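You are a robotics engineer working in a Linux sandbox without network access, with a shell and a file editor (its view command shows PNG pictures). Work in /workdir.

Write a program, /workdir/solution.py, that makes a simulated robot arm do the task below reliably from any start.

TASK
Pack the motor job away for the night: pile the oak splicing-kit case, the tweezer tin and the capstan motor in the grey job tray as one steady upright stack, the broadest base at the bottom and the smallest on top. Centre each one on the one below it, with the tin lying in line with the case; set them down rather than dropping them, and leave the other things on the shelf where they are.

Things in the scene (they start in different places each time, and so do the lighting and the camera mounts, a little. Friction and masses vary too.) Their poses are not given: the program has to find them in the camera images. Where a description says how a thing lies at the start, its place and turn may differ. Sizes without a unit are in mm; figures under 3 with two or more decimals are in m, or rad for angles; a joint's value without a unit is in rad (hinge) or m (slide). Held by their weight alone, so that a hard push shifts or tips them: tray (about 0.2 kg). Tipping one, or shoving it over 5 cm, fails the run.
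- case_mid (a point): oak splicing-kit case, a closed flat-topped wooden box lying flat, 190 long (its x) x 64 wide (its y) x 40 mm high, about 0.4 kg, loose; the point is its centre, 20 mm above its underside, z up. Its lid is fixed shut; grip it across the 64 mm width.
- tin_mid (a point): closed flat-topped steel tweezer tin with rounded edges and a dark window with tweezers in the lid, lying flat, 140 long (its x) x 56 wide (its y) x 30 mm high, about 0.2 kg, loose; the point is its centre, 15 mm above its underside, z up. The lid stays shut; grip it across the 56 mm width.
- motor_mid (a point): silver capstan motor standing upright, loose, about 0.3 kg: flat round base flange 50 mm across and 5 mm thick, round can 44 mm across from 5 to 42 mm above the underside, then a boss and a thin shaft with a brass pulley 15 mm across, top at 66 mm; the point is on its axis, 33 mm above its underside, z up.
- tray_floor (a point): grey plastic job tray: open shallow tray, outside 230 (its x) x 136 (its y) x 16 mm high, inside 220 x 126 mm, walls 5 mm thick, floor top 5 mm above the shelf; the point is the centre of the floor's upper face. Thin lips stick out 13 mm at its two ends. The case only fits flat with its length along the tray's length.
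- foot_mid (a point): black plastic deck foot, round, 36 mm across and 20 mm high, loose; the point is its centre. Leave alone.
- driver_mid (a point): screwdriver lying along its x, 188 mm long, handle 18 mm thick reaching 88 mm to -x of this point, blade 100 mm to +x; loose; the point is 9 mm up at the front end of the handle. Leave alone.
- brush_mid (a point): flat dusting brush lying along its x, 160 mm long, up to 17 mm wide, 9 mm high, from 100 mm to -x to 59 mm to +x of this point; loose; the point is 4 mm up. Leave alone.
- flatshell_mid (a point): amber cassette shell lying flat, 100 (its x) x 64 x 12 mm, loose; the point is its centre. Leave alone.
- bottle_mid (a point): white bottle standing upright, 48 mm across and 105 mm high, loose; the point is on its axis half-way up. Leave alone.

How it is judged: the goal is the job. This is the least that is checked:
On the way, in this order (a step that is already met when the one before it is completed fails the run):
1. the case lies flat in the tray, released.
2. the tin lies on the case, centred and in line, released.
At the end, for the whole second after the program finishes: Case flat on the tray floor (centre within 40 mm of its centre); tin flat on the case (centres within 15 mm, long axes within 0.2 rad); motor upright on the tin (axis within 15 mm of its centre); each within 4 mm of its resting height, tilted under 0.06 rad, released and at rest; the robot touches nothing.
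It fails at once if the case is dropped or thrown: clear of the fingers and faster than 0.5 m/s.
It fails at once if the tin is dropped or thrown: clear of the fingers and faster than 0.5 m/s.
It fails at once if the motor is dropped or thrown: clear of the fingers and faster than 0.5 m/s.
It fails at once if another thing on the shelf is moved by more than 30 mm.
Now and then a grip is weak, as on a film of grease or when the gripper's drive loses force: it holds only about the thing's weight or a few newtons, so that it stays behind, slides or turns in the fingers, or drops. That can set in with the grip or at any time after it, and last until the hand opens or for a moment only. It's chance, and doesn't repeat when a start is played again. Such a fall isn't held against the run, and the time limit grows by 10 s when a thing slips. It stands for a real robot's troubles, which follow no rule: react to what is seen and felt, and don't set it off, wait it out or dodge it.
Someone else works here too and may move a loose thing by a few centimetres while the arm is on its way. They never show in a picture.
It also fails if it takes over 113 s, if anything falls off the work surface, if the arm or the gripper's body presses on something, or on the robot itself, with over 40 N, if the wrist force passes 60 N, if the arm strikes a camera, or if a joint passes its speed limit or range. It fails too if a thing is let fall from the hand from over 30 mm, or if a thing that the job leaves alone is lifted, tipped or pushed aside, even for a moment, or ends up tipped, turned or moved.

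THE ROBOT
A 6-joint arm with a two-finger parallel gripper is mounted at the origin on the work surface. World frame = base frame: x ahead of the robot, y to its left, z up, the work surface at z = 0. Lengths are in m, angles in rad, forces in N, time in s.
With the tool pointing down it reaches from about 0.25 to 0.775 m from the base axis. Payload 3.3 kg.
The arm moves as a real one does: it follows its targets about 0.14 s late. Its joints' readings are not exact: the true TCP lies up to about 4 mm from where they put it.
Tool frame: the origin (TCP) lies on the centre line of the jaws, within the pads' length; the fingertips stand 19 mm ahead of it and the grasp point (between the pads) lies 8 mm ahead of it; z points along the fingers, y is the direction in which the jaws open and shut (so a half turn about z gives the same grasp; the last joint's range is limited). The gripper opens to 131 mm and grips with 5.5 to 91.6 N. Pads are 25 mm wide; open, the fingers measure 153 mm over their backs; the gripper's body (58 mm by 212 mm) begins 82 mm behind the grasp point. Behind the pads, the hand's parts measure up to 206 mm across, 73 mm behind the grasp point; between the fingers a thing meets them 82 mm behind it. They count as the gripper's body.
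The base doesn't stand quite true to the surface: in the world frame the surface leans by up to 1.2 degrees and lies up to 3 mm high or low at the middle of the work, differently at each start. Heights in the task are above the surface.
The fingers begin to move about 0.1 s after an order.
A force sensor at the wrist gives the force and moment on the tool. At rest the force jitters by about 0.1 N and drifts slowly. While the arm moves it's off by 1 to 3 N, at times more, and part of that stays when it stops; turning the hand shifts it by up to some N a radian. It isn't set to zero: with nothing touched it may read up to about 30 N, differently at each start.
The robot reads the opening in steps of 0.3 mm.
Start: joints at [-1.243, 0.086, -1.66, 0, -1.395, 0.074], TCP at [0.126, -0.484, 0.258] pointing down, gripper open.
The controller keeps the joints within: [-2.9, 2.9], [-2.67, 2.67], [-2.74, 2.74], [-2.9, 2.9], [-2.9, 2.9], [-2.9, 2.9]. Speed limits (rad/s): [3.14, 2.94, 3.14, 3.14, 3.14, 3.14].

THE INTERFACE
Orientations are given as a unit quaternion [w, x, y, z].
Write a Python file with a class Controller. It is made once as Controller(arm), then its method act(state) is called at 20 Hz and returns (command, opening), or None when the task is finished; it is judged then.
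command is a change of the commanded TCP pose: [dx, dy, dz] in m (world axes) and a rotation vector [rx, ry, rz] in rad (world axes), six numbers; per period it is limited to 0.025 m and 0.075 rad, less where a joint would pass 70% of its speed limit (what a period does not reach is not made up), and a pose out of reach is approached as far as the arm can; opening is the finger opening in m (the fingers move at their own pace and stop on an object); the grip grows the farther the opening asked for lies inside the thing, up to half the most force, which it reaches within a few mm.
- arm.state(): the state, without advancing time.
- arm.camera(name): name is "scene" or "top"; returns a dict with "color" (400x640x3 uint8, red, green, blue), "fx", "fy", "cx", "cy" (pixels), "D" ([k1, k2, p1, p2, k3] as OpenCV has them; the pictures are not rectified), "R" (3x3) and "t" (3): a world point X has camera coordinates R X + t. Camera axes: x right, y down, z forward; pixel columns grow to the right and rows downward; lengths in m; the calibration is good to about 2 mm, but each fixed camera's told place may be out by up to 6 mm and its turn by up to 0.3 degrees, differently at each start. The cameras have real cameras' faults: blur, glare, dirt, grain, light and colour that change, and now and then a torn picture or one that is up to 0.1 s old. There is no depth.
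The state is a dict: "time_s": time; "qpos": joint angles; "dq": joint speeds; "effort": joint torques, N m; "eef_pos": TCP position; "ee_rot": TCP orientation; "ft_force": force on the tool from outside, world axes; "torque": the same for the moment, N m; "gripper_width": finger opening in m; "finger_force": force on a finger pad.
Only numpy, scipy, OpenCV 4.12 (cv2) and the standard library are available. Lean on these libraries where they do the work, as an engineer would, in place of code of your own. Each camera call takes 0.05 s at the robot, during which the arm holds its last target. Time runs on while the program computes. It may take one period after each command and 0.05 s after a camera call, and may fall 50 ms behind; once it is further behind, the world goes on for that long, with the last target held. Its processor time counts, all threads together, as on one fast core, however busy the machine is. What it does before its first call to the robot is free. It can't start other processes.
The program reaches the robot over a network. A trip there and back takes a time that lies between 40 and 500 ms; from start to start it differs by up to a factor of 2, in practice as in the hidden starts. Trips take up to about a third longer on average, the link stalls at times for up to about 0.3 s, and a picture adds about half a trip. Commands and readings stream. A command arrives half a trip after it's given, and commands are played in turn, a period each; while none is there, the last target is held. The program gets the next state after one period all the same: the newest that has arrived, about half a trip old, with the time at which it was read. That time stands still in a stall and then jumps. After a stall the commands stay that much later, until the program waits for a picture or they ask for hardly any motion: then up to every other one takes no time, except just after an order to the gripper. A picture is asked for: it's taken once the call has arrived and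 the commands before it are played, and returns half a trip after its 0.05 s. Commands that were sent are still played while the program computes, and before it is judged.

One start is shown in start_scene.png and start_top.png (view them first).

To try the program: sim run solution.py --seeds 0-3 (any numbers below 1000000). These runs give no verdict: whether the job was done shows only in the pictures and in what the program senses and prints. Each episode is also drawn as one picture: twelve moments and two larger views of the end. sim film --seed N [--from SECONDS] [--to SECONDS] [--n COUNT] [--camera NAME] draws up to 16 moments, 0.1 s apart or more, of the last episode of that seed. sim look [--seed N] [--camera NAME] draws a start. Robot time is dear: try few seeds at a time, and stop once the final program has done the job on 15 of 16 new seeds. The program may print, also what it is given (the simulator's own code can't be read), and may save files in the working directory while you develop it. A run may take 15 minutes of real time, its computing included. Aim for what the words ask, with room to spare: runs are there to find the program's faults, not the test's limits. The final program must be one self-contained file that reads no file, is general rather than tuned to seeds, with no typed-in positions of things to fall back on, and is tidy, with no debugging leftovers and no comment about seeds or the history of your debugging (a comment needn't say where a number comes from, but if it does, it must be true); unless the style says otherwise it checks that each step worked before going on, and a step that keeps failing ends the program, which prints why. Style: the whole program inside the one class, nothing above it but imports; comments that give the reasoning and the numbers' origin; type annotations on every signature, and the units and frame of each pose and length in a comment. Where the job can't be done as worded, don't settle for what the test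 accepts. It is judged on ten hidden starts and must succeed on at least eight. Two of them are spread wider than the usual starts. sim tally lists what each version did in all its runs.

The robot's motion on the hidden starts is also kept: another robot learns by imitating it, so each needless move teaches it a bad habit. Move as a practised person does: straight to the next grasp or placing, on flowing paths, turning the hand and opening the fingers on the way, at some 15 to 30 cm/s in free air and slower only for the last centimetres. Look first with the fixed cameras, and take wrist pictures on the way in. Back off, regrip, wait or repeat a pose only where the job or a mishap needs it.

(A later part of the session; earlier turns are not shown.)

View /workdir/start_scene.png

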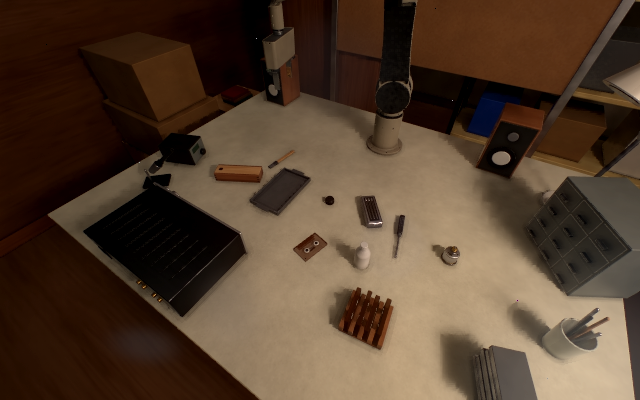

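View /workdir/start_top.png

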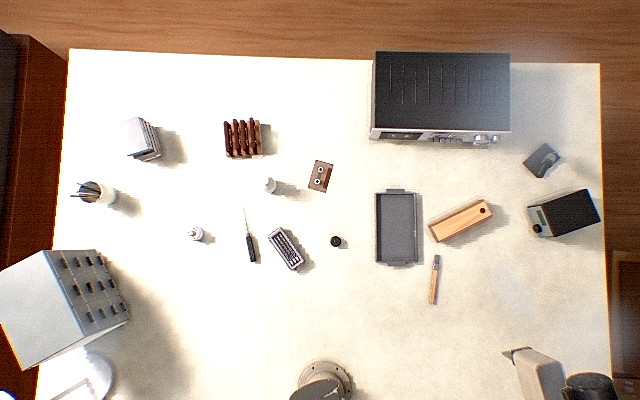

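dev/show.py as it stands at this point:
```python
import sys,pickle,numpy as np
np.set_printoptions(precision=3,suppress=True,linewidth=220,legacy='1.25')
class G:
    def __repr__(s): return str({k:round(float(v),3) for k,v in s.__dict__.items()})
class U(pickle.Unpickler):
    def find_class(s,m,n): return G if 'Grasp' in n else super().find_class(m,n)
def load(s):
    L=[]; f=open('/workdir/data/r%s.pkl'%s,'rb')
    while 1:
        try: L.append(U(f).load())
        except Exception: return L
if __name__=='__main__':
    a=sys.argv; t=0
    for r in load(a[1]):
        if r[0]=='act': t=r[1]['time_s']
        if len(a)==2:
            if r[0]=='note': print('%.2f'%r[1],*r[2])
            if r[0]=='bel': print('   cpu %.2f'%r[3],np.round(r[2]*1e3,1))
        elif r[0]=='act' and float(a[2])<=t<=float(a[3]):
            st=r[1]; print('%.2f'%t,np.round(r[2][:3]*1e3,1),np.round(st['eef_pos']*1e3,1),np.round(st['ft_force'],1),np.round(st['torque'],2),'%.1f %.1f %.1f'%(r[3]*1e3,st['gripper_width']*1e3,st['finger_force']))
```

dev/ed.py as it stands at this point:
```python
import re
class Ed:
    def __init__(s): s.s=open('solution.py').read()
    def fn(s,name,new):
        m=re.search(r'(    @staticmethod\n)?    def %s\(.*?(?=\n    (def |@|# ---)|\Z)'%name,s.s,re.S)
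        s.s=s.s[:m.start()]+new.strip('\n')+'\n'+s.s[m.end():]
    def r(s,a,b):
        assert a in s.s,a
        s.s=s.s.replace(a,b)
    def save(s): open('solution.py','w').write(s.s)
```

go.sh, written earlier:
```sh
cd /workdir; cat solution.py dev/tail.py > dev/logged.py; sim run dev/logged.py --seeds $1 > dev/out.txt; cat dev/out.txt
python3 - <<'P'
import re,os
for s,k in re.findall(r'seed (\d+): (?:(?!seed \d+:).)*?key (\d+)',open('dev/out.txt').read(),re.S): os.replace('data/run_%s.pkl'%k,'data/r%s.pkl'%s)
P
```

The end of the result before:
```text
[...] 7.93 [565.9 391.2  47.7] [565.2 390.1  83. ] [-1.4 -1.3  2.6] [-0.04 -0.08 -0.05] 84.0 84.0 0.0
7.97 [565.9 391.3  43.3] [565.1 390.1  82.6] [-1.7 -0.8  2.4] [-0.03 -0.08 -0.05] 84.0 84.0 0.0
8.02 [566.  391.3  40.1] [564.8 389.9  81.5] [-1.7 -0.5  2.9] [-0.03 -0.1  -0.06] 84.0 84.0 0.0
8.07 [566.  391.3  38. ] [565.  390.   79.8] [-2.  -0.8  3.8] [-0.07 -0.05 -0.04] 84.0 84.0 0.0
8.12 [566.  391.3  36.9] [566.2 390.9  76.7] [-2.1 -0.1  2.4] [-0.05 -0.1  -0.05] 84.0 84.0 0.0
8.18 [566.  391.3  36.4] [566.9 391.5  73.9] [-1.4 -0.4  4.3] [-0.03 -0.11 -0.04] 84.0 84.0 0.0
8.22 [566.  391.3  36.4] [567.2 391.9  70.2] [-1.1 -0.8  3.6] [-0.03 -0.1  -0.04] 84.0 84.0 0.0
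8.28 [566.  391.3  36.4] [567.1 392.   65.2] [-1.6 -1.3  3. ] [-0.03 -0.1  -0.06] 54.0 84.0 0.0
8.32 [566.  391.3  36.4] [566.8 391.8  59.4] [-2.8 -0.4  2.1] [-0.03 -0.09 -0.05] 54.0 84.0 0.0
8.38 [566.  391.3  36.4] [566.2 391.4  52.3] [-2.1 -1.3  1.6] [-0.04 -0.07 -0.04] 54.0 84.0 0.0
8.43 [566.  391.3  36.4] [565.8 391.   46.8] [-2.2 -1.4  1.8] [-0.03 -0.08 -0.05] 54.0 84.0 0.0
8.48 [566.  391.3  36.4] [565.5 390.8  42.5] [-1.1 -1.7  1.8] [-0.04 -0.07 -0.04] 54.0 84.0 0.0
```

```bash
cd /workdir && export OPENBLAS_NUM_THREADS=1; python3 dev/show.py 15 8.5 10.8; python3 - <<'P'
import sys; sys.path.insert(0,'dev')
from show import *
for s in range(4,22):
    L=[r for r in load(s) if r[0]=='act']
    out=[];prev=None
    for r in L:
        st=r[1]; ins=st['gripper_width']-r[3]
        if ins>0.008 and ins<0.012 and st['finger_force']>0.5: out.append(round(st['finger_force']))
    import itertools
    print(s,[(k,len(list(g))) for k,g in itertools.groupby(out)])
P
```

```text
8.53 [566.  391.3  36.4] [565.4 390.7  39.8] [-1.8 -1.8  1.7] [-0.05 -0.07 -0.05] 54.0 84.0 0.0
8.58 [566.  391.3  36.4] [565.4 390.7  37.6] [-1.8 -1.   1.7] [-0.05 -0.08 -0.05] 54.0 84.0 0.0
8.63 [566.  391.3  36.4] [565.6 390.9  36.9] [-1.3 -0.5  2.2] [-0.05 -0.07 -0.04] 54.0 84.0 0.0
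8.67 [566.  391.3  36.4] [565.8 391.   36.8] [-1.6 -0.7  2.1] [-0.04 -0.09 -0.05] 54.0 81.2 0.0
8.72 [566.  391.3  36.4] [565.9 391.1  36.8] [-1.4 -0.7  2.3] [-0.04 -0.09 -0.04] 54.0 73.0 0.0
8.78 [566.  391.3  36.5] [566.  391.2  36.8] [-1.1 -0.3  4.2] [ 0.07 -0.01 -0.04] 54.0 63.7 45.8
8.82 [566.  391.3  37.2] [566.  391.2  36.8] [-1.7 -0.9  4.1] [-0.11  0.15 -0.04] 54.0 63.7 45.8
8.87 [566.  391.3  39. ] [566.  391.2  36.8] [-1.7 -0.9  4.3] [-0.1   0.16 -0.04] 54.0 63.7 45.8
8.93 [565.9 391.3  42.2] [566.  391.2  36.8] [-1.7 -1.   4.2] [-0.1   0.15 -0.06] 54.0 63.7 45.8
8.96 [565.9 391.2  47. ] [566.  391.2  36.8] [-2.1 -1.   4.1] [-0.11  0.22 -0.01] 54.0 63.7 45.8
9.01 [565.8 391.1  53.2] [566.  391.2  36.8] [-2.  -1.1  4.1] [-0.14  0.24  0.01] 54.0 63.7 34.8
9.08 [565.6 390.4  60.1] [566.  391.2  36.8] [-1.8 -0.8  4.6] [-0.1   0.22  0.  ] 54.0 63.7 33.6
9.12 [565.1 388.5  66.9] [566.  391.2  36.8] [-1.2 -0.5  5.5] [-0.02  0.12  0.02] 54.0 63.7 33.5
9.18 [564.1 384.5  72.7] [566.  391.2  36.8] [-1.3 -0.4  5.4] [-0.04  0.1   0.01] 54.0 63.7 33.5
9.18 [562.5 378.   77. ] [566.  391.2  36.8] [-1.3 -0.4  5.4] [-0.04  0.1   0.01] 54.0 63.7 33.5
9.18 [560.3 368.9  79.8] [566.  391.2  36.8] [-1.3 -0.4  5.4] [-0.04  0.1   0.01] 54.0 63.7 33.5
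9.18 [557.6 357.6  81.4] [566.  391.2  36.8] [-1.3 -0.4  5.4] [-0.04  0.1   0.01] 54.0 63.7 33.5
9.18 [554.6 344.8  82.2] [566.  391.2  36.8] [-1.3 -0.4  5.4] [-0.04  0.1   0.01] 54.0 63.7 33.5
9.41 [551.3 331.4  82.5] [564.2 389.8  40.9] [-1.8 -0.9 -1.4] [-0.03 -0.08 -0.06] 54.0 63.7 33.5
9.47 [548.1 317.8  82.8] [563.5 389.2  46. ] [-2.2 -1.5 -0.8] [-0.09  0.08 -0.04] 54.0 63.7 33.5
9.52 [544.8 304.2  83. ] [563.9 389.6  48.7] [-1.6 -0.7  0.6] [-0.08  0.01 -0.06] 54.0 63.7 33.5
9.57 [541.5 290.5  83.1] [564.7 390.2  51. ] [-2.  -1.5 -0.2] [-0.07 -0.03 -0.05] 54.0 63.7 33.5
9.62 [538.3 276.9  83.2] [565.1 390.5  52.3] [-1.9 -0.7 -1. ] [-0.01 -0.08 -0.04] 54.0 63.7 33.5
9.67 [535.  263.3  83.3] [564.9 390.3  54. ] [-1.6 -0.6 -2.7] [ 0.05 -0.17 -0.07] 54.0 63.7 33.5
9.72 [531.7 249.7  83.3] [564.1 389.7  57.5] [-1.1 -1.5 -1.8] [ 0.02 -0.14 -0.07] 54.0 63.5 33.5
9.75 [528.9 238.1  83.3] [563.7 389.4  61.2] [-1.5 -2.2  1. ] [-0.05 -0.07 -0.06] 54.0 60.9 0.0
9.80 [526.8 229.3  83.3] [564.2 388.5  68.7] [ 0.6 -0.   2.7] [ 0.09 -0.1  -0.05] 54.0 56.4 0.0
9.85 [525.4 223.2  83.3] [564.5 385.4  75.7] [1.  1.8 4.3] [ 0.14 -0.14 -0.05] 54.0 55.0 0.0
9.89 [524.5 219.8  83.3] [563.6 380.1  80.1] [1.  0.8 3.8] [ 0.14 -0.17 -0.05] 54.0 54.4 0.0
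9.94 [524.2 218.4  83.3] [560.6 370.4  83.4] [-1.   1.4  4.1] [ 0.06 -0.09 -0.05] 54.0 54.1 0.0
10.00 [524.2 218.4  83.3] [556.7 356.6  85.2] [0.7 1.7 2.7] [ 0.01 -0.07 -0.05] 90.0 54.1 0.0
10.05 [524.2 218.4  83.3] [553.6 343.8  85.9] [1.4 0.3 2.6] [ 0.01 -0.12 -0.05] 90.0 54.1 0.0
10.08 [524.2 218.4  83.3] [551.5 334.8  86.2] [-0.4 -0.8  3.5] [ 0.   -0.1  -0.04] 90.0 54.1 0.0
10.17 [524.2 218.4  83.3] [546.1 311.9  86.7] [-2.  -5.2  1.6] [-0.02 -0.08 -0.03] 90.0 53.9 0.0
10.22 [524.2 218.4  83.3] [542.4 295.9  87. ] [-2.7 -1.7  3.8] [-0.02 -0.12 -0.04] 90.0 53.9 0.0
10.28 [524.2 218.4  83.3] [539.3 282.2  87.2] [-3.2 -1.9  3.3] [-0.02 -0.1  -0.04] 90.0 53.9 0.0
10.33 [524.2 218.4  83.3] [535.7 266.3  87.4] [-2.8 -1.3  1.7] [-0.04 -0.09 -0.04] 90.0 53.9 0.0
10.38 [524.2 218.4  83.3] [532.6 253.5  87.4] [-3.3 -0.9  2.6] [-0.09 -0.1  -0.02] 90.0 53.9 0.0
10.43 [524.2 218.4  83.3] [529.9 242.3  87.6] [-2.2 -1.5  2.7] [-0.11 -0.07 -0.03] 90.0 53.9 0.0
10.48 [524.2 218.4  83.3] [527.7 233.4  87.7] [-2.9 -2.6  3. ] [-0.13 -0.09 -0.02] 90.0 53.9 0.0
10.53 [524.2 218.4  83.3] [526.3 227.1  87.9] [-3.4 -2.3  2.6] [-0.13 -0.06 -0.02] 90.0 53.9 0.0
10.58 [524.2 218.4  83.3] [525.5 223.2  88. ] [-2.4 -1.9  3.1] [-0.1  -0.09 -0.02] 90.0 53.9 0.0
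10.63 [524.2 218.4  83.3] [525.3 221.3  87.9] [-2.6 -0.8  2.4] [-0.05 -0.07 -0.02] 90.0 56.7 0.0
10.68 [524.2 218.4  83.3] [525.4 220.5  87.5] [-2.1 -1.1  1.8] [-0.01 -0.1  -0.02] 90.0 65.1 0.0
10.73 [524.2 218.4  83.3] [525.5 220.1  87.1] [-1.9 -0.9  2.2] [ 0.02 -0.11 -0.01] 90.0 75.6 0.0
10.76 [524.3 218.7  83.3] [525.5 220.   86.9] [-1.9 -1.   2.5] [ 0.   -0.12 -0.02] 84.0 80.9 0.0
4 [(46, 86), (29, 1), (19, 5), (46, 10)]
5 [(46, 123)]
6 [(46, 39), (43, 1), (46, 31)]
7 [(46, 4), (26, 1), (46, 61), (43, 1), (46, 21)]
8 [(46, 39), (1, 1), (46, 36)]
9 [(46, 30), (47, 1), (46, 56), (43, 1), (46, 43)]
10 [(46, 20), (34, 1), (46, 56)]
11 [(1, 1), (46, 65), (43, 1), (46, 17)]
12 [(46, 73)]
13 [(5, 1), (46, 6), (33, 1), (28, 5), (46, 115)]
14 [(46, 38), (43, 1), (46, 37)]
15 [(46, 5), (35, 1), (34, 2), (33, 12), (46, 76)]
16 [(46, 79)]
17 [(46, 121)]
18 [(46, 111)]
19 [(46, 94), (41, 2), (40, 15)]
20 [(46, 41), (47, 1), (46, 79)]
21 [(46, 15), (47, 1), (46, 18), (44, 1), (46, 35)]
```

```bash
cd /workdir && cp solution.py dev/v9.py && python3 - <<'P'
import sys; sys.path.insert(0,'dev')
from ed import Ed
e=Ed()
e.r('''    WEAK = 20.0  # a pad force under this, with 30 N or more asked for, is a failing grip, N
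''','''    FIRM = 38.0  # the full grip reads 46 N on a pad; under this it is failing, N
    WEAK = 20.0  # the same for the grip of about 30 N at the end of a carry, N
''')
e.r('''self.state["finger_force"] > self.WEAK and (yield from self._carry''','''self.state["finger_force"] > self.FIRM and (yield from self._carry''')
e.r('''self.state["finger_force"] > 40 and abs''','''self.state["finger_force"] > self.FIRM and abs''')
e.r('''            if self.held and self.state["finger_force"] < self.WEAK and np.linalg.norm(self.sent[:3] - path[0, :3]) < 0.012:
                return False
''','''            barely_lifted = self.held and i <= change and np.linalg.norm(self.sent[:3] - path[0, :3]) < 0.012
            if barely_lifted and self.state["finger_force"] < self.FIRM:
                return False
''')
e.r('''        shift = seen.point[:2] - pose[:2]
        if seen.score < 0.3:  # turned in the fingers, perhaps
            return np.zeros(2), self.HOLD[name]
''','''        if seen.score < 0.3:  # turned in the fingers, perhaps
            return np.zeros(2), self.HOLD[name]
        # An old picture shows the arm still settling: what the hand shares of a shift is no slip.
        shift, hand = seen.point[:2] - pose[:2], self._sight(view, "hand", self.poses["hand"], 7)
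        if hand.score > 0.4:
            shift = min(shift, shift - hand.point[:2] + self._hand(self.sent)[:2], key=np.linalg.norm)
''')
e.r('''        self.poses[name] = self._in_hand(grasp)
        views = self._look(self.SCENE)
        if self._lost()''','''        self.poses[name] = self._in_hand(grasp)
        views = self._look(self.SCENE)
        if self._lost()''')
e.save()
P
export OPENBLAS_NUM_THREADS=1; python3 -m pyflakes solution.py 2>&1 | head; bash dev/go.sh 100-103 | grep -v -e drawn -e printed -e key; cat dev/audit.py
```

```text
seed 100: ran (39.16 s, 3.71 s of it while the program computed)
  peaks (forces smoothed over 0.04 s; joint_speed as a share of its limit): {'wrist_N': 14.23, 'joint_speed': 0.24}
    Done: the case, the tin and the motor are stacked in the tray.
seed 101: ran (33.41 s, 3.24 s of it while the program computed)
  peaks (forces smoothed over 0.04 s; joint_speed as a share of its limit): {'wrist_N': 18.63, 'joint_speed': 0.27}
    The driver has been moved.
    Done: the case, the tin and the motor are stacked in the tray.
seed 102: ran (32.93 s, 2.67 s of it while the program computed)
  peaks (forces smoothed over 0.04 s; joint_speed as a share of its limit): {'wrist_N': 19.77, 'joint_speed': 0.29}; upsets: ['case was moved 26 mm at 4.1 s']
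    Done: the case, the tin and the motor are stacked in the tray.
seed 103: ran (33.02 s, 2.59 s of it while the program computed)
  peaks (forces smoothed over 0.04 s; joint_speed as a share of its limit): {'wrist_N': 22.11, 'joint_speed': 0.29}; upsets: ['case was moved 18 mm at 4.6 s']
    Done: the case, the tin and the motor are stacked in the tray.
4 run
import sys; sys.path.insert(0,'dev')
from rl import *
from multiprocessing import Pool
def f(s):
    LK=looks(s); first=[l for l in LK if 'top' in l][0]; c0=make(first,LK[-1]['bel'][2]); c1=make(LK[-1]); out=[]
    for n in('tray','shell','driver','brush','foot','bottle'):
        if n not in c1.poses: out.append(n+':missing'); continue
        a=c0._sight(c0.views[-1],n,c1.poses[n],4); b=c1._sight(c1.views[-1],n,c1.poses[n],4)
        d=1e3*np.hypot(*(a.point-b.point)[:2])
        out.append('%s %.1f%s'%(n,d,'' if d<1.5 and min(a.score,b.score)>.3 else '(%.2f,%.2f,sh%.1f,dyaw%.2f)'%(a.score,b.score,b.share,a.yaw-b.yaw)))
    A=[r for r in load(s) if r[0]=='act']; g=[r[2] for r in load(s) if r[0]=='note' and r[2][0]=='grasp']
    p=c1.poses['case']; im=crop(c1,LK[-1],1,p[:3]+[0,0,.05],[],80,5); cv2.putText(im,str(s),(5,25),0,.8,(255,0,0),2)
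    return s,' '.join(out)+' room '+str([eval(x[2])['room'] for x in g])+' off '+str([eval(x[2])['offset'] for x in g]),im
R=Pool(4).map(f,sys.argv[1:])
for r in R: print(r[0],r[1])
ims=[r[2] for r in R]
while len(ims)%6 and len(ims)>4: ims.append(ims[0]*0)
cv2.imwrite('pics/z.png',np.vstack([np.hstack(ims[i:i+6]) for i in range(0,len(ims),6)]))
```

```bash
cd /workdir && export OPENBLAS_NUM_THREADS=1; python3 dev/show.py 101 | grep -v cpu; python3 dev/audit.py 100 101 102 103; ls pics | grep 101; cat dev/out.txt | grep drawn
```

View /workdir/pics/z.png

```text
0.47 new tray [(0.54, 1.0), (0.77, 1.0)] [457.4, -318.2, 0.0]
0.47 new case [(0.65, 1.0), (0.7, 1.0)] [522.1, -108.2, 0.0]
0.47 new shell [(0.64, 1.0), (0.72, 1.0)] [684.4, -39.4, 0.0]
0.47 new brush [(0.48, 1.0), (0.61, 1.0)] [420.2, 195.5, 0.0]
0.47 new driver [(0.46, 1.0), (0.47, 1.0)] [805.4, -399.4, 0.0]
0.47 new tin [(0.72, 1.0), (0.62, 1.0)] [546.9, 56.4, 0.0]
0.47 new foot [(0.79, 1.0), (0.77, 1.0)] [661.9, 40.8, 0.0]
0.47 new motor [(0.49, 1.0), (0.66, 1.0)] [531.8, 467.1, 0.0]
0.47 new bottle [(0.38, 1.0), (0.31, 1.0)] [705.4, 199.2, 0.0]
5.95 sight hand 0 0.23 0.19 [4.7, -5.1]
5.95 sight hand 1 0.47 0.86 [-3.4, -7.4]
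5.95 rec case [(0.0, 0.01), (0.6, 0.82)] [0.0, 0.0, 2.3]
5.95 grasp case {'offset': -0.0, 'height': 0.015, 'yaw': -0.249, 'turn': 0.258, 'opening': 0.084, 'room': 0.01} 0
9.60 sight hand 1 0.55 0.8 [-2.1, -6.1]
9.60 rec driver [(0.51, 1.0)] [-25.6, 73.3, 20.3]
9.60 sight case 1 0.54 0.57 [-1.8, -1.1]
9.60 sight hand 1 0.55 0.8 [-0.9, -2.6]
9.60 slip [0.0, 0.0] 0.0
11.07 contact True 1.2 grip 12.0151287317276
13.77 sight hand 1 0.56 0.78 [0.6, 0.3]
13.77 rec case [(0.72, 1.0)] [-0.9, -0.9, 4.8]
13.77 rec tin [(0.64, 0.78)] [0.0, 0.0, 1.5]
13.77 grasp tin {'offset': -0.0, 'height': 0.012, 'yaw': 1.038, 'turn': -1.024, 'opening': 0.082, 'room': 0.013} 0
17.73 sight hand 1 0.5 0.82 [-0.0, -0.6]
17.73 sight tin 1 0.6 0.56 [-3.0, 1.0]
17.73 sight hand 1 0.5 0.82 [0.0, -0.4]
17.73 slip [0.0, 0.0] 0.0
19.25 contact True 0.3 grip 11.284887939691544
23.36 sight hand 1 0.51 0.93 [0.4, 1.0]
23.36 rec tin [(0.75, 1.0)] [-0.8, 1.1, 6.0]
23.36 rec motor [(0.67, 1.0)] [0.0, 0.0, 0.0]
23.36 grasp motor {'offset': -0.0, 'height': 0.015, 'yaw': 0.014, 'turn': 0.006, 'opening': 0.07, 'room': 0.013} 0
28.88 sight hand 1 0.39 0.84 [-3.3, -4.6]
28.88 sight motor 1 0.62 0.25 [-1.5, 4.2]
28.88 sight hand 1 0.39 0.84 [-3.3, -4.6]
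28.88 slip [0.0, 0.0] 0.0
30.42 contact True 0.8 grip 15.26121899485588
31.94 sight hand 1 0.35 0.86 [0.1, -1.9]
31.94 rec motor [(0.65, 0.98)] [-0.7, -1.5, 0.0]
31.94 END {'case': [-0.6, -0.4], 'tin': [-1.2, -0.1], 'motor': [-0.2, -0.5]}
100 tray 1.0 shell 0.0 driver 0.5 brush 0.1 foot 0.0 bottle 2.1(0.37,0.36,sh1.0,dyaw0.00) room [0.01, 0.013, 0.013] off [-0.0, -0.0, -0.0]
101 tray 0.4 shell 0.1 driver 0.1 brush 0.1 foot 0.1 bottle 0.2 room [0.01, 0.013, 0.013] off [-0.0, -0.0, -0.0]
102 tray 1.4 shell 0.0 driver 0.1 brush 0.3 foot 0.2 bottle 0.0 room [0.01, 0.013, 0.013] off [-0.0, -0.0, -0.0]
103 tray 2.2(0.62,0.69,sh0.8,dyaw-0.01) shell 0.0 driver 0.2 brush 2.5(0.52,0.52,sh0.3,dyaw0.00) foot 0.0 bottle 0.4 room [0.01, 0.013, 0.013] off [-0.0, -0.0, -0.0]
film_54_101.png
seed 100 drawn, picture: /workdir/pics/film_54_100.png
seed 101 drawn, picture: /workdir/pics/film_54_101.png
seed 102 drawn, picture: /workdir/pics/film_54_102.png
seed 103 drawn, picture: /workdir/pics/film_54_103.png
```

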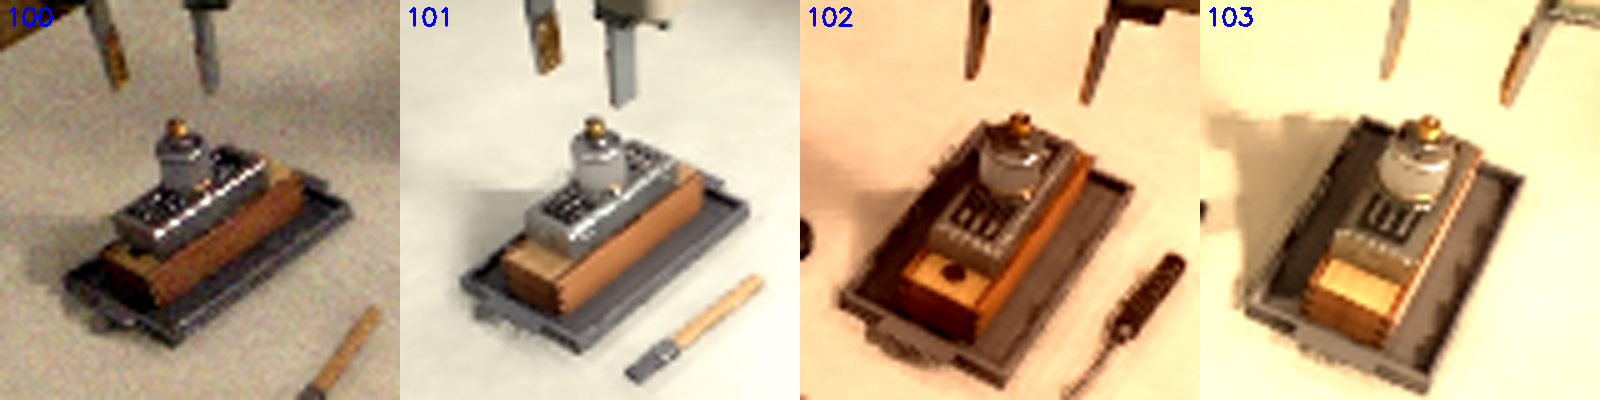

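```bash
cd /workdir && export OPENBLAS_NUM_THREADS=1; cat dev/rl.py dev/off.py dev/pics.py; python3 - <<'P'
import sys; sys.path.insert(0,'dev')
from show import *
import cv2
P=[r for r in load(101) if r[0]=='pic'][:2]
cv2.imwrite('pics/z.png',cv2.resize(np.vstack([p[2]['color'][...,::-1] for p in P]),None,fx=1.8,fy=1.8,interpolation=cv2.INTER_CUBIC))
P
```

View /workdir/pics/z.png

```text
import sys; sys.path.insert(0,'dev')
from off import *
from show import load
def looks(seed):
    out=[]; cur={}
    L=load(seed)
    for i,r in enumerate(L):
        if r[0]=='pic': cur[r[1]]=[r[2]]
        if r[0]=='st':
            cur['st']=r[1]; b=next((x for x in L[i:] if x[0]=='bel'),None); a=next((x for x in L[i:] if x[0]=='act'),None)
            cur['bel']=b; cur['sent']=a[2] if a else None; out.append(cur); cur={}
    return out
def make(lk,errors=None):
    c=C(Arm(lk)); c.state=lk['st']; c.note=lambda *a:None
    if lk['sent'] is not None: c.sent=lk['sent']
    if lk['bel']: c.errors=lk['bel'][2] if errors is None else errors; c.poses={k:v.copy() for k,v in lk['bel'][1].items()}
    c.views=c._look(*[i for i,n in enumerate(C.CAMERA_NAMES) if n in lk]); return c
def crop(c,lk,cam,p,names,n=100,sc=4):
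    im=lk[C.CAMERA_NAMES[cam]][0]['color'][...,::-1]; im=cv2.convertScaleAbs(im,alpha=max(1,190/np.median(im[150:300,200:450])))
    o=np.round(c._project(cam,np.array(p[:3],float))[0])-n//2
    im=cv2.resize(cv2.warpAffine(im,np.c_[np.eye(2),-o],(n,n)),None,fx=sc,fy=sc,interpolation=cv2.INTER_CUBIC)
    for nm in names:
        for q in c._outlines(cam,nm,c.poses[nm])[:2 if nm in('hand','case','tin','tray') else 9]:
            cv2.polylines(im,[cv2.convexHull((((q-o+.5)*sc-.5)*16).astype(np.int32))],1,(0,220,0),1,cv2.LINE_AA,4)
    return im
import sys,pickle,time,glob,cv2,numpy as np; sys.path.insert(0,'.')
from solution import Controller as C
np.set_printoptions(precision=2,suppress=True,linewidth=200)
class Arm:
    def __init__(s,d,i=0): s.d=d; s.i=i
    def camera(s,n): return s.d[n][s.i]
    def state(s): return s.d['st']
def draw(c,shots,names=None,sc=2):
    out=[]
    for cam,shot in shots:
        im=shot['color'][...,::-1]; im=cv2.convertScaleAbs(im,alpha=max(1,190/np.median(im[150:300,200:450])))
        im=cv2.resize(im,None,fx=sc,fy=sc,interpolation=cv2.INTER_CUBIC)
        for n,p in c.poses.items():
            if n=='arm' or n not in c.prisms: continue
            for o in c._outlines(cam,n,p)[:1 if n not in('bottle','motor','driver','brush','fingers') else 9]:
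                cv2.polylines(im,[cv2.convexHull((((o+.5)*sc-.5)*16).astype(np.int32))],1,(0,200,0),1,cv2.LINE_AA,4)
        out.append(im[100*sc:330*sc,140*sc:520*sc])
    return out
def survey(k,i=0):
    d=pickle.load(open('data/s%02d.pkl'%k,'rb')); c=C(Arm(d,i)); c.state=d['st']; c.notes=[]; c.note=lambda *a:c.notes.append(a)
    t=time.process_time(); c.sent=c._measured(); c._survey(); c.T=time.process_time()-t; c.d=d
    return c
if __name__=='__main__':
    ims=[]; P={}
    for k in range(20):
        c=survey(k); P[k]=(c.poses,c.errors)
        print(k,'%.2fs'%c.T,' '.join('%s %.2f/%.2f'%(n[1][:3],n[2][0],n[2][1]) for n in c.notes),'res %.2f'%c.residuals[15+2*len(c.sites):].std(),c.errors[12:]*[57.3,57.3,1e3])
        ims.append(np.hstack(draw(c,[(0,c.d['top'][0]),(1,c.d['scene'][0])],sc=1)))
    pickle.dump(P,open('data/poses.pkl','wb'))
    ims.append(ims[0]*0)
    cv2.imwrite('pics/z.png',np.vstack([np.hstack(ims[i:i+3]) for i in range(0,21,3)]))
import sys; sys.path.insert(0,'dev')
from rl import *
ims=[]
for a in sys.argv[1:]:
    s,idx=a.split(':'); LK=looks(s)
    for i in (map(int,idx.split(',')) if idx else range(1,len(LK))):
        lk=LK[i]; c=make(lk)
        for cam in(0,1):
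            if C.CAMERA_NAMES[cam] in lk:
                im=crop(c,lk,cam,c.poses['hand'][:3],[n for n in C.STACK if n in c.poses],100,4); cv2.putText(im,'%s:%d %.1f'%(s,i,lk['st']['time_s']),(5,20),0,.6,(255,0,0),2); ims.append(im)
while len(ims)%5: ims.append(ims[0]*0)
cv2.imwrite('pics/z.png',np.vstack([np.hstack(ims[i:i+5]) for i in range(0,len(ims),5)]))
```

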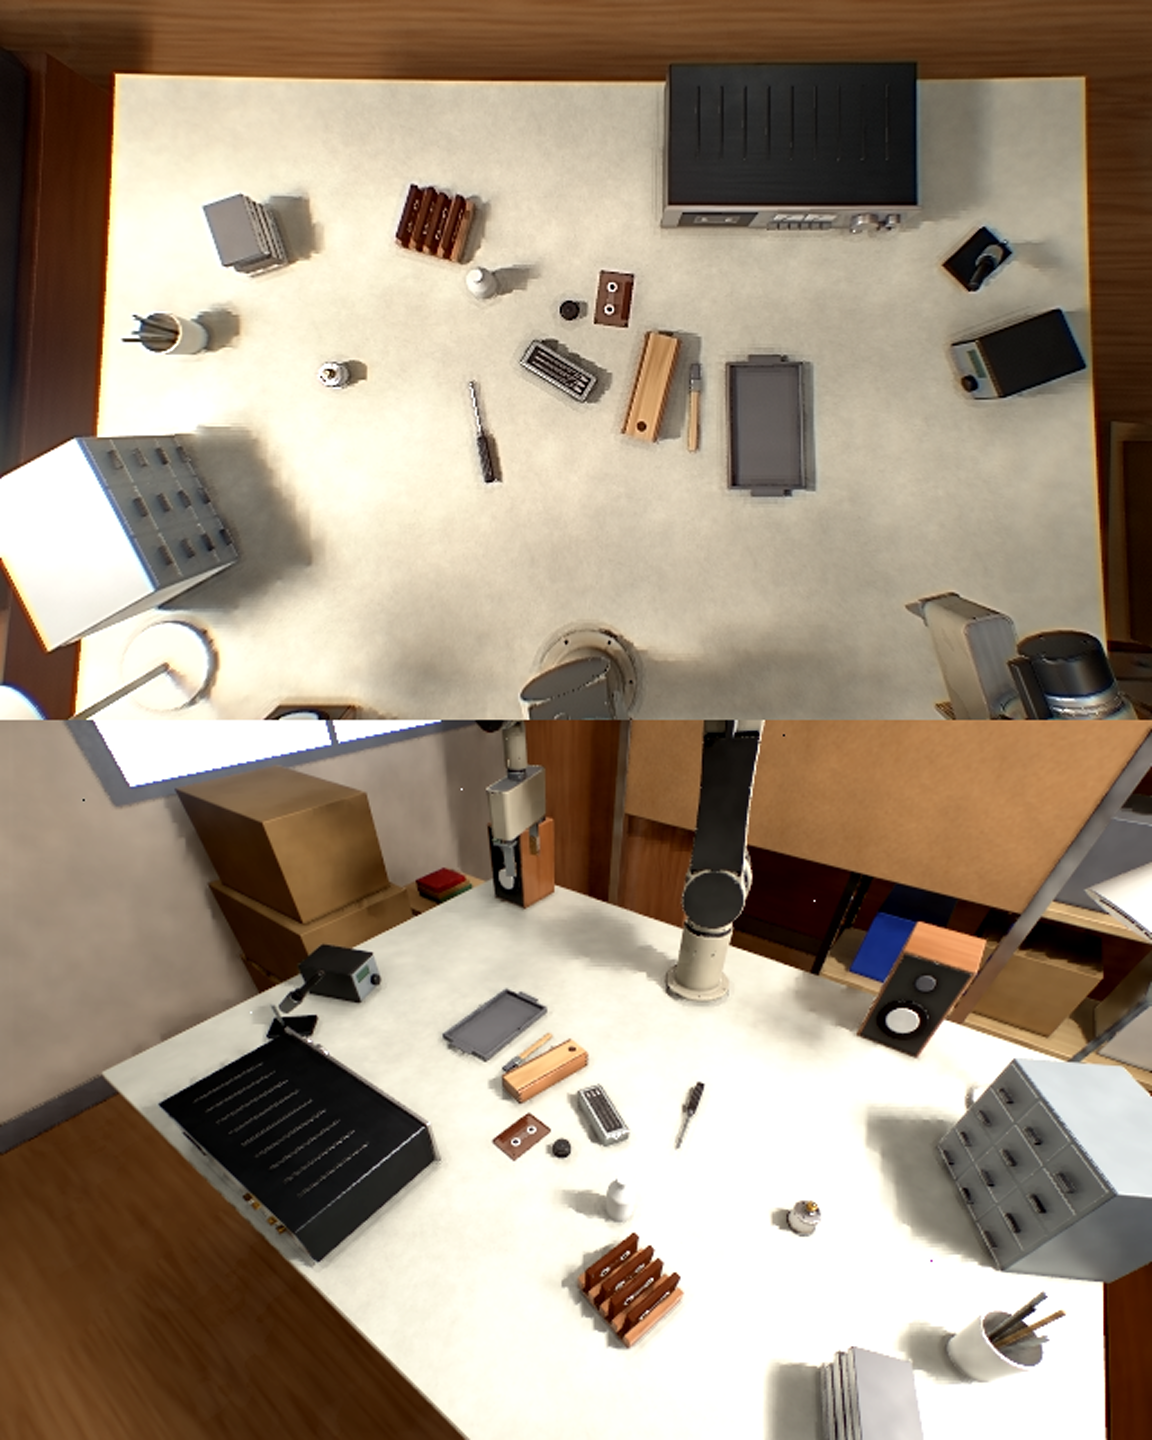

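```bash
cd /workdir && export OPENBLAS_NUM_THREADS=1; cat > dev/thin.py <<'P'
import sys; sys.path.insert(0,'dev')
from rl import *
from multiprocessing import Pool
def first(s):
    if s<20: return pickle.load(open('data/s%02d.pkl'%s,'rb'))
    return looks(s)[0]
def f(s):
    d=first(s); c=C(Arm(d)); c.state=d['st']; c.sent=c._measured(); views=c._look(0,1); out=''
    for name in ("tray","case","shell","brush","driver"):
        options=[]
        for ev,pose in c._scan(views[:1],name,*c._tiles(1,1),c._yaws(name),2,6 if name in c.ONE_WAY else 2):
            a=c._sight(views[0],name,pose,4); seen=[a,c._sight(views[1],name,np.r_[a.point[:2],0,a.yaw],6)]
            options.append((ev+c._likeness(seen),seen,ev))
        if name in c.ONE_WAY:
            out+='%d %s '%(s,name)+' | '.join('%.2f %.2f/%.2f (%d,%d)'%(e,g[0].score,g[1].score,*(1e3*g[0].point[:2])) for v,g,e in options)+'\n'
        else: c._record(name,max(options,key=lambda o:o[0])[1],0.)
    return out
if __name__=='__main__': print(''.join(Pool(4).map(f,[*range(22),100,101,102,103])))
P
python3 dev/thin.py
```

```text
0 brush 0.73 0.70/0.81 (467,-205) | 0.58 0.60/0.64 (420,-205) | 0.57 0.52/0.50 (585,148) | 0.56 0.58/0.57 (521,165) | 0.46 0.50/0.11 (864,-519) | 0.45 0.46/0.38 (791,372)
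0 driver 0.66 0.80/0.83 (546,158) | 0.55 0.58/0.55 (439,-200) | 0.54 0.51/0.10 (860,-478) | 0.52 0.56/0.60 (462,178) | 0.50 0.62/0.83 (571,152) | 0.49 0.62/0.82 (525,160)
1 brush 0.63 0.57/0.82 (393,-348) | 0.52 0.40/0.57 (705,369) | 0.51 0.41/0.67 (355,-336) | 0.46 0.44/0.62 (637,381) | 0.45 0.38/0.09 (836,-185) | 0.45 0.46/0.09 (876,-533)
1 driver 0.64 0.71/0.70 (664,376) | 0.55 0.51/0.12 (873,-502) | 0.51 0.50/0.48 (576,375) | 0.50 0.51/0.32 (828,-339) | 0.50 0.46/0.17 (873,-464) | 0.49 0.46/0.43 (824,-378)
2 brush 0.67 0.61/0.80 (576,-269) | 0.61 0.54/0.65 (535,-277) | 0.54 0.57/0.57 (433,346) | 0.52 0.55/0.60 (363,343) | 0.49 0.46/0.09 (827,-406) | 0.45 0.47/0.08 (827,-378)
2 driver 0.67 0.64/0.75 (391,352) | 0.57 0.49/0.52 (562,-275) | 0.54 0.45/0.41 (824,-373) | 0.52 0.52/0.32 (825,-335) | 0.51 0.52/0.08 (871,-229) | 0.50 0.49/0.49 (458,343)
3 brush 0.54 0.43/0.56 (485,247) | 0.51 0.45/0.72 (493,-279) | 0.51 0.47/0.48 (526,239) | 0.48 0.46/0.40 (823,-421) | 0.47 0.36/0.03 (831,-233) | 0.47 0.63/0.41 (354,61)
3 driver 0.66 0.67/0.68 (488,255) | 0.53 0.60/0.48 (384,64) | 0.52 0.46/0.46 (821,-381) | 0.51 0.48/0.11 (868,-499) | 0.51 0.49/0.52 (403,275) | 0.50 0.60/0.53 (432,65)
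4 brush 0.66 0.64/0.83 (343,-393) | 0.57 0.47/0.58 (509,203) | 0.54 0.51/0.59 (457,193) | 0.52 0.48/0.68 (308,-373) | 0.48 0.49/0.32 (824,-383) | 0.46 0.47/0.34 (824,-421)
4 driver 0.73 0.71/0.75 (484,200) | 0.57 0.45/0.43 (823,-361) | 0.53 0.53/0.55 (398,182) | 0.52 0.55/0.74 (508,205) | 0.52 0.43/0.09 (827,-304) | 0.52 0.51/0.46 (819,-415)
5 brush 0.64 0.59/0.80 (459,-237) | 0.58 0.50/0.67 (419,-226) | 0.52 0.47/0.59 (472,227) | 0.50 0.45/0.54 (542,237) | 0.45 0.47/0.07 (866,-248) | 0.44 0.62/0.14 (434,-500)
5 driver 0.59 0.75/0.80 (513,232) | 0.57 0.55/0.58 (432,-234) | 0.53 0.53/0.60 (426,220) | 0.52 0.51/0.60 (459,-486) | 0.50 0.50/0.08 (860,-498) | 0.48 0.42/0.45 (806,-432)
6 brush 0.68 0.66/0.82 (520,-207) | 0.59 0.59/0.69 (479,-207) | 0.50 0.51/0.56 (487,200) | 0.49 0.53/0.59 (446,198) | 0.47 0.46/0.40 (817,-379) | 0.45 0.36/0.23 (824,-222)
6 driver 0.58 0.63/0.70 (473,201) | 0.57 0.54/0.56 (507,-212) | 0.52 0.45/0.48 (814,-371) | 0.51 0.55/0.50 (815,-335) | 0.50 0.40/0.10 (823,-302) | 0.49 0.53/0.59 (385,192)
7 brush 0.67 0.56/0.82 (484,-233) | 0.58 0.48/0.66 (442,-231) | 0.51 0.50/0.54 (420,266) | 0.49 0.48/0.40 (823,-382) | 0.49 0.40/0.50 (491,260) | 0.46 0.38/0.65 (395,-227)
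7 driver 0.63 0.78/0.70 (448,264) | 0.58 0.51/0.53 (456,-235) | 0.52 0.49/0.11 (864,-503) | 0.51 0.49/0.49 (820,-382) | 0.50 0.45/0.54 (604,-117) | 0.50 0.53/0.71 (478,263)
8 brush 0.64 0.52/0.84 (551,-264) | 0.54 0.45/0.67 (511,-274) | 0.51 0.46/0.49 (535,219) | 0.48 0.51/0.60 (471,222) | 0.46 0.36/0.07 (832,-223) | 0.45 0.47/0.05 (869,-206)
8 driver 0.65 0.68/0.72 (499,223) | 0.58 0.44/0.48 (538,-271) | 0.52 0.49/0.11 (865,-406) | 0.52 0.53/0.55 (411,219) | 0.51 0.44/0.04 (827,-293) | 0.50 0.52/0.14 (864,-506)
9 brush 0.63 0.54/0.83 (462,-225) | 0.56 0.45/0.64 (422,-238) | 0.50 0.37/0.29 (828,-223) | 0.49 0.50/0.52 (513,289) | 0.48 0.48/0.42 (820,-377) | 0.47 0.48/0.56 (447,290)
9 driver 0.62 0.70/0.74 (472,297) | 0.59 0.56/0.54 (438,-237) | 0.56 0.47/0.49 (817,-388) | 0.55 0.55/0.09 (860,-498) | 0.53 0.54/0.49 (818,-338) | 0.52 0.45/0.50 (825,-302)
10 brush 0.58 0.47/0.67 (315,-348) | 0.53 0.42/0.52 (275,-341) | 0.44 0.40/0.07 (826,-228) | 0.44 0.48/0.50 (597,125) | 0.43 0.46/0.03 (865,-535) | 0.43 0.37/0.36 (804,-416)
10 driver 0.54 0.49/0.61 (543,153) | 0.51 0.62/0.58 (620,111) | 0.50 0.50/0.07 (861,-503) | 0.49 0.46/0.07 (861,-420) | 0.48 0.39/0.58 (627,-282) | 0.48 0.47/0.07 (860,-400)
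11 brush 0.68 0.63/0.83 (500,-116) | 0.63 0.54/0.67 (459,-121) | 0.53 0.45/0.54 (547,251) | 0.50 0.38/0.45 (589,243) | 0.48 0.41/0.67 (418,-126) | 0.45 0.52/0.07 (876,-202)
11 driver 0.67 0.66/0.74 (572,243) | 0.54 0.53/0.56 (474,-121) | 0.52 0.59/0.66 (486,261) | 0.51 0.52/0.09 (873,-231) | 0.49 0.43/0.15 (873,-327) | 0.47 0.41/0.49 (819,-327)
12 brush 0.73 0.71/0.82 (550,-183) | 0.62 0.62/0.69 (509,-189) | 0.44 0.45/0.03 (871,-388) | 0.44 0.50/0.69 (473,-196) | 0.43 0.46/0.04 (870,-495) | 0.42 0.48/0.05 (870,-536)
12 driver 0.64 0.59/0.58 (523,-189) | 0.55 0.63/0.69 (478,208) | 0.50 0.51/0.08 (867,-504) | 0.49 0.52/0.49 (609,-173) | 0.48 0.46/0.63 (579,-116) | 0.48 0.50/0.07 (868,-416)
13 brush 0.64 0.66/0.83 (423,-97) | 0.56 0.58/0.70 (387,-117) | 0.52 0.53/0.60 (485,230) | 0.51 0.48/0.52 (528,227) | 0.45 0.45/0.70 (349,-140) | 0.42 0.42/0.10 (871,-531)
13 driver 0.64 0.75/0.82 (514,227) | 0.58 0.56/0.64 (401,-113) | 0.53 0.52/0.60 (427,235) | 0.52 0.48/0.10 (868,-499) | 0.49 0.49/0.07 (869,-229) | 0.49 0.45/0.53 (474,-68)
14 brush 0.64 0.68/0.79 (465,-269) | 0.55 0.53/0.50 (551,219) | 0.54 0.55/0.61 (487,216) | 0.52 0.60/0.67 (426,-255) | 0.50 0.54/0.47 (461,321) | 0.44 0.47/0.05 (870,-533)
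14 driver 0.65 0.75/0.79 (514,218) | 0.54 0.59/0.57 (438,-263) | 0.53 0.48/0.46 (546,220) | 0.52 0.50/0.59 (426,208) | 0.50 0.54/0.60 (511,-15) | 0.50 0.47/0.46 (522,-285)
15 brush 0.67 0.71/0.80 (450,-194) | 0.61 0.67/0.68 (412,-209) | 0.59 0.53/0.52 (497,251) | 0.55 0.58/0.58 (431,249) | 0.43 0.48/0.04 (867,-526) | 0.42 0.46/0.06 (868,-201)
15 driver 0.73 0.79/0.82 (457,249) | 0.64 0.58/0.59 (423,-201) | 0.59 0.54/0.61 (371,245) | 0.53 0.49/0.49 (484,247) | 0.50 0.53/0.06 (863,-493) | 0.49 0.51/0.51 (380,-218)
16 brush 0.61 0.71/0.82 (659,-298) | 0.59 0.54/0.57 (498,232) | 0.56 0.59/0.68 (617,-303) | 0.54 0.49/0.50 (564,221) | 0.42 0.45/0.56 (560,-308) | 0.41 0.53/0.24 (381,-180)
16 driver 0.70 0.76/0.82 (524,228) | 0.53 0.57/0.57 (632,-303) | 0.52 0.48/0.59 (437,235) | 0.51 0.49/0.07 (865,-501) | 0.50 0.45/0.64 (410,-181) | 0.49 0.45/0.11 (865,-289)
17 brush 0.72 0.65/0.78 (369,-91) | 0.64 0.59/0.66 (328,-90) | 0.50 0.40/0.51 (485,235) | 0.48 0.48/0.67 (279,-87) | 0.43 0.48/0.04 (870,-530) | 0.42 0.46/0.05 (871,-201)
17 driver 0.63 0.68/0.76 (491,234) | 0.58 0.55/0.60 (340,-93) | 0.55 0.51/0.53 (404,245) | 0.53 0.49/0.07 (866,-498) | 0.49 0.52/0.06 (867,-229) | 0.49 0.40/0.44 (816,-432)
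18 brush 0.62 0.66/0.82 (469,-221) | 0.57 0.50/0.63 (433,213) | 0.54 0.56/0.67 (430,-233) | 0.51 0.47/0.43 (815,-374) | 0.50 0.48/0.56 (471,222) | 0.47 0.47/0.43 (816,-415)
18 driver 0.73 0.72/0.76 (433,213) | 0.56 0.59/0.59 (443,-232) | 0.55 0.47/0.50 (812,-371) | 0.53 0.55/0.50 (812,-339) | 0.52 0.53/0.13 (855,-492) | 0.52 0.51/0.14 (856,-397)
19 brush 0.67 0.69/0.82 (467,-258) | 0.56 0.62/0.68 (426,-261) | 0.54 0.48/0.61 (481,193) | 0.49 0.44/0.53 (522,191) | 0.46 0.40/0.33 (823,-404) | 0.46 0.41/0.32 (824,-369)
19 driver 0.75 0.67/0.72 (508,192) | 0.55 0.53/0.58 (437,-256) | 0.51 0.49/0.12 (829,-240) | 0.51 0.52/0.05 (869,-221) | 0.50 0.47/0.44 (524,-254) | 0.50 0.42/0.48 (818,-476)
20 brush 0.61 0.63/0.82 (457,-257) | 0.59 0.57/0.70 (417,-247) | 0.52 0.56/0.52 (586,103) | 0.50 0.37/0.09 (832,-230) | 0.48 0.48/0.47 (647,70) | 0.46 0.49/0.05 (871,-210)
20 driver 0.63 0.77/0.63 (609,90) | 0.56 0.54/0.05 (869,-516) | 0.56 0.54/0.57 (430,-253) | 0.55 0.51/0.11 (868,-386) | 0.54 0.50/0.07 (868,-451) | 0.54 0.50/0.07 (868,-337)
21 brush 0.70 0.69/0.81 (374,-336) | 0.60 0.62/0.70 (336,-320) | 0.52 0.50/0.51 (480,214) | 0.50 0.47/0.45 (546,192) | 0.47 0.39/0.14 (834,-181) | 0.47 0.49/0.06 (829,-376)
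21 driver 0.64 0.73/0.77 (506,204) | 0.59 0.55/0.64 (351,-321) | 0.53 0.51/0.60 (422,232) | 0.51 0.57/0.37 (827,-338) | 0.51 0.49/0.39 (827,-390) | 0.51 0.50/0.17 (832,-243)
100 brush 0.68 0.60/0.81 (520,-260) | 0.57 0.53/0.66 (479,-268) | 0.56 0.47/0.49 (490,250) | 0.51 0.45/0.46 (529,248) | 0.45 0.48/0.33 (820,-387) | 0.45 0.35/0.11 (825,-196)
100 driver 0.72 0.76/0.70 (491,251) | 0.56 0.49/0.50 (505,-266) | 0.54 0.49/0.10 (862,-508) | 0.53 0.40/0.36 (818,-378) | 0.52 0.46/0.46 (420,-279) | 0.51 0.45/0.41 (818,-399)
101 brush 0.55 0.48/0.61 (403,190) | 0.54 0.47/0.53 (470,199) | 0.50 0.43/0.79 (505,-193) | 0.49 0.51/0.04 (826,-383) | 0.45 0.37/0.61 (462,-199) | 0.43 0.47/0.11 (827,-423)
101 driver 0.73 0.68/0.76 (429,195) | 0.54 0.51/0.76 (458,199) | 0.53 0.53/0.11 (870,-497) | 0.53 0.46/0.47 (824,-394) | 0.51 0.39/0.07 (831,-299) | 0.51 0.43/0.46 (824,-367)
102 brush 0.69 0.68/0.81 (418,-282) | 0.57 0.60/0.67 (379,-273) | 0.50 0.51/0.56 (412,273) | 0.49 0.48/0.52 (480,262) | 0.48 0.50/0.05 (829,-374) | 0.48 0.45/0.46 (433,412)
102 driver 0.61 0.69/0.82 (440,269) | 0.58 0.51/0.54 (407,-276) | 0.53 0.57/0.34 (827,-316) | 0.52 0.49/0.42 (436,412) | 0.52 0.49/0.61 (352,279) | 0.51 0.56/0.58 (437,77)
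103 brush 0.60 0.57/0.63 (460,142) | 0.55 0.43/0.72 (464,-240) | 0.53 0.51/0.54 (518,142) | 0.47 0.38/0.11 (831,-209) | 0.46 0.42/0.53 (425,-230) | 0.45 0.69/0.26 (332,334)
103 driver 0.63 0.66/0.66 (487,145) | 0.51 0.48/0.11 (837,-237) | 0.51 0.50/0.53 (399,139) | 0.49 0.46/0.49 (436,-231) | 0.49 0.62/0.67 (369,337) | 0.49 0.54/0.48 (323,195)
```

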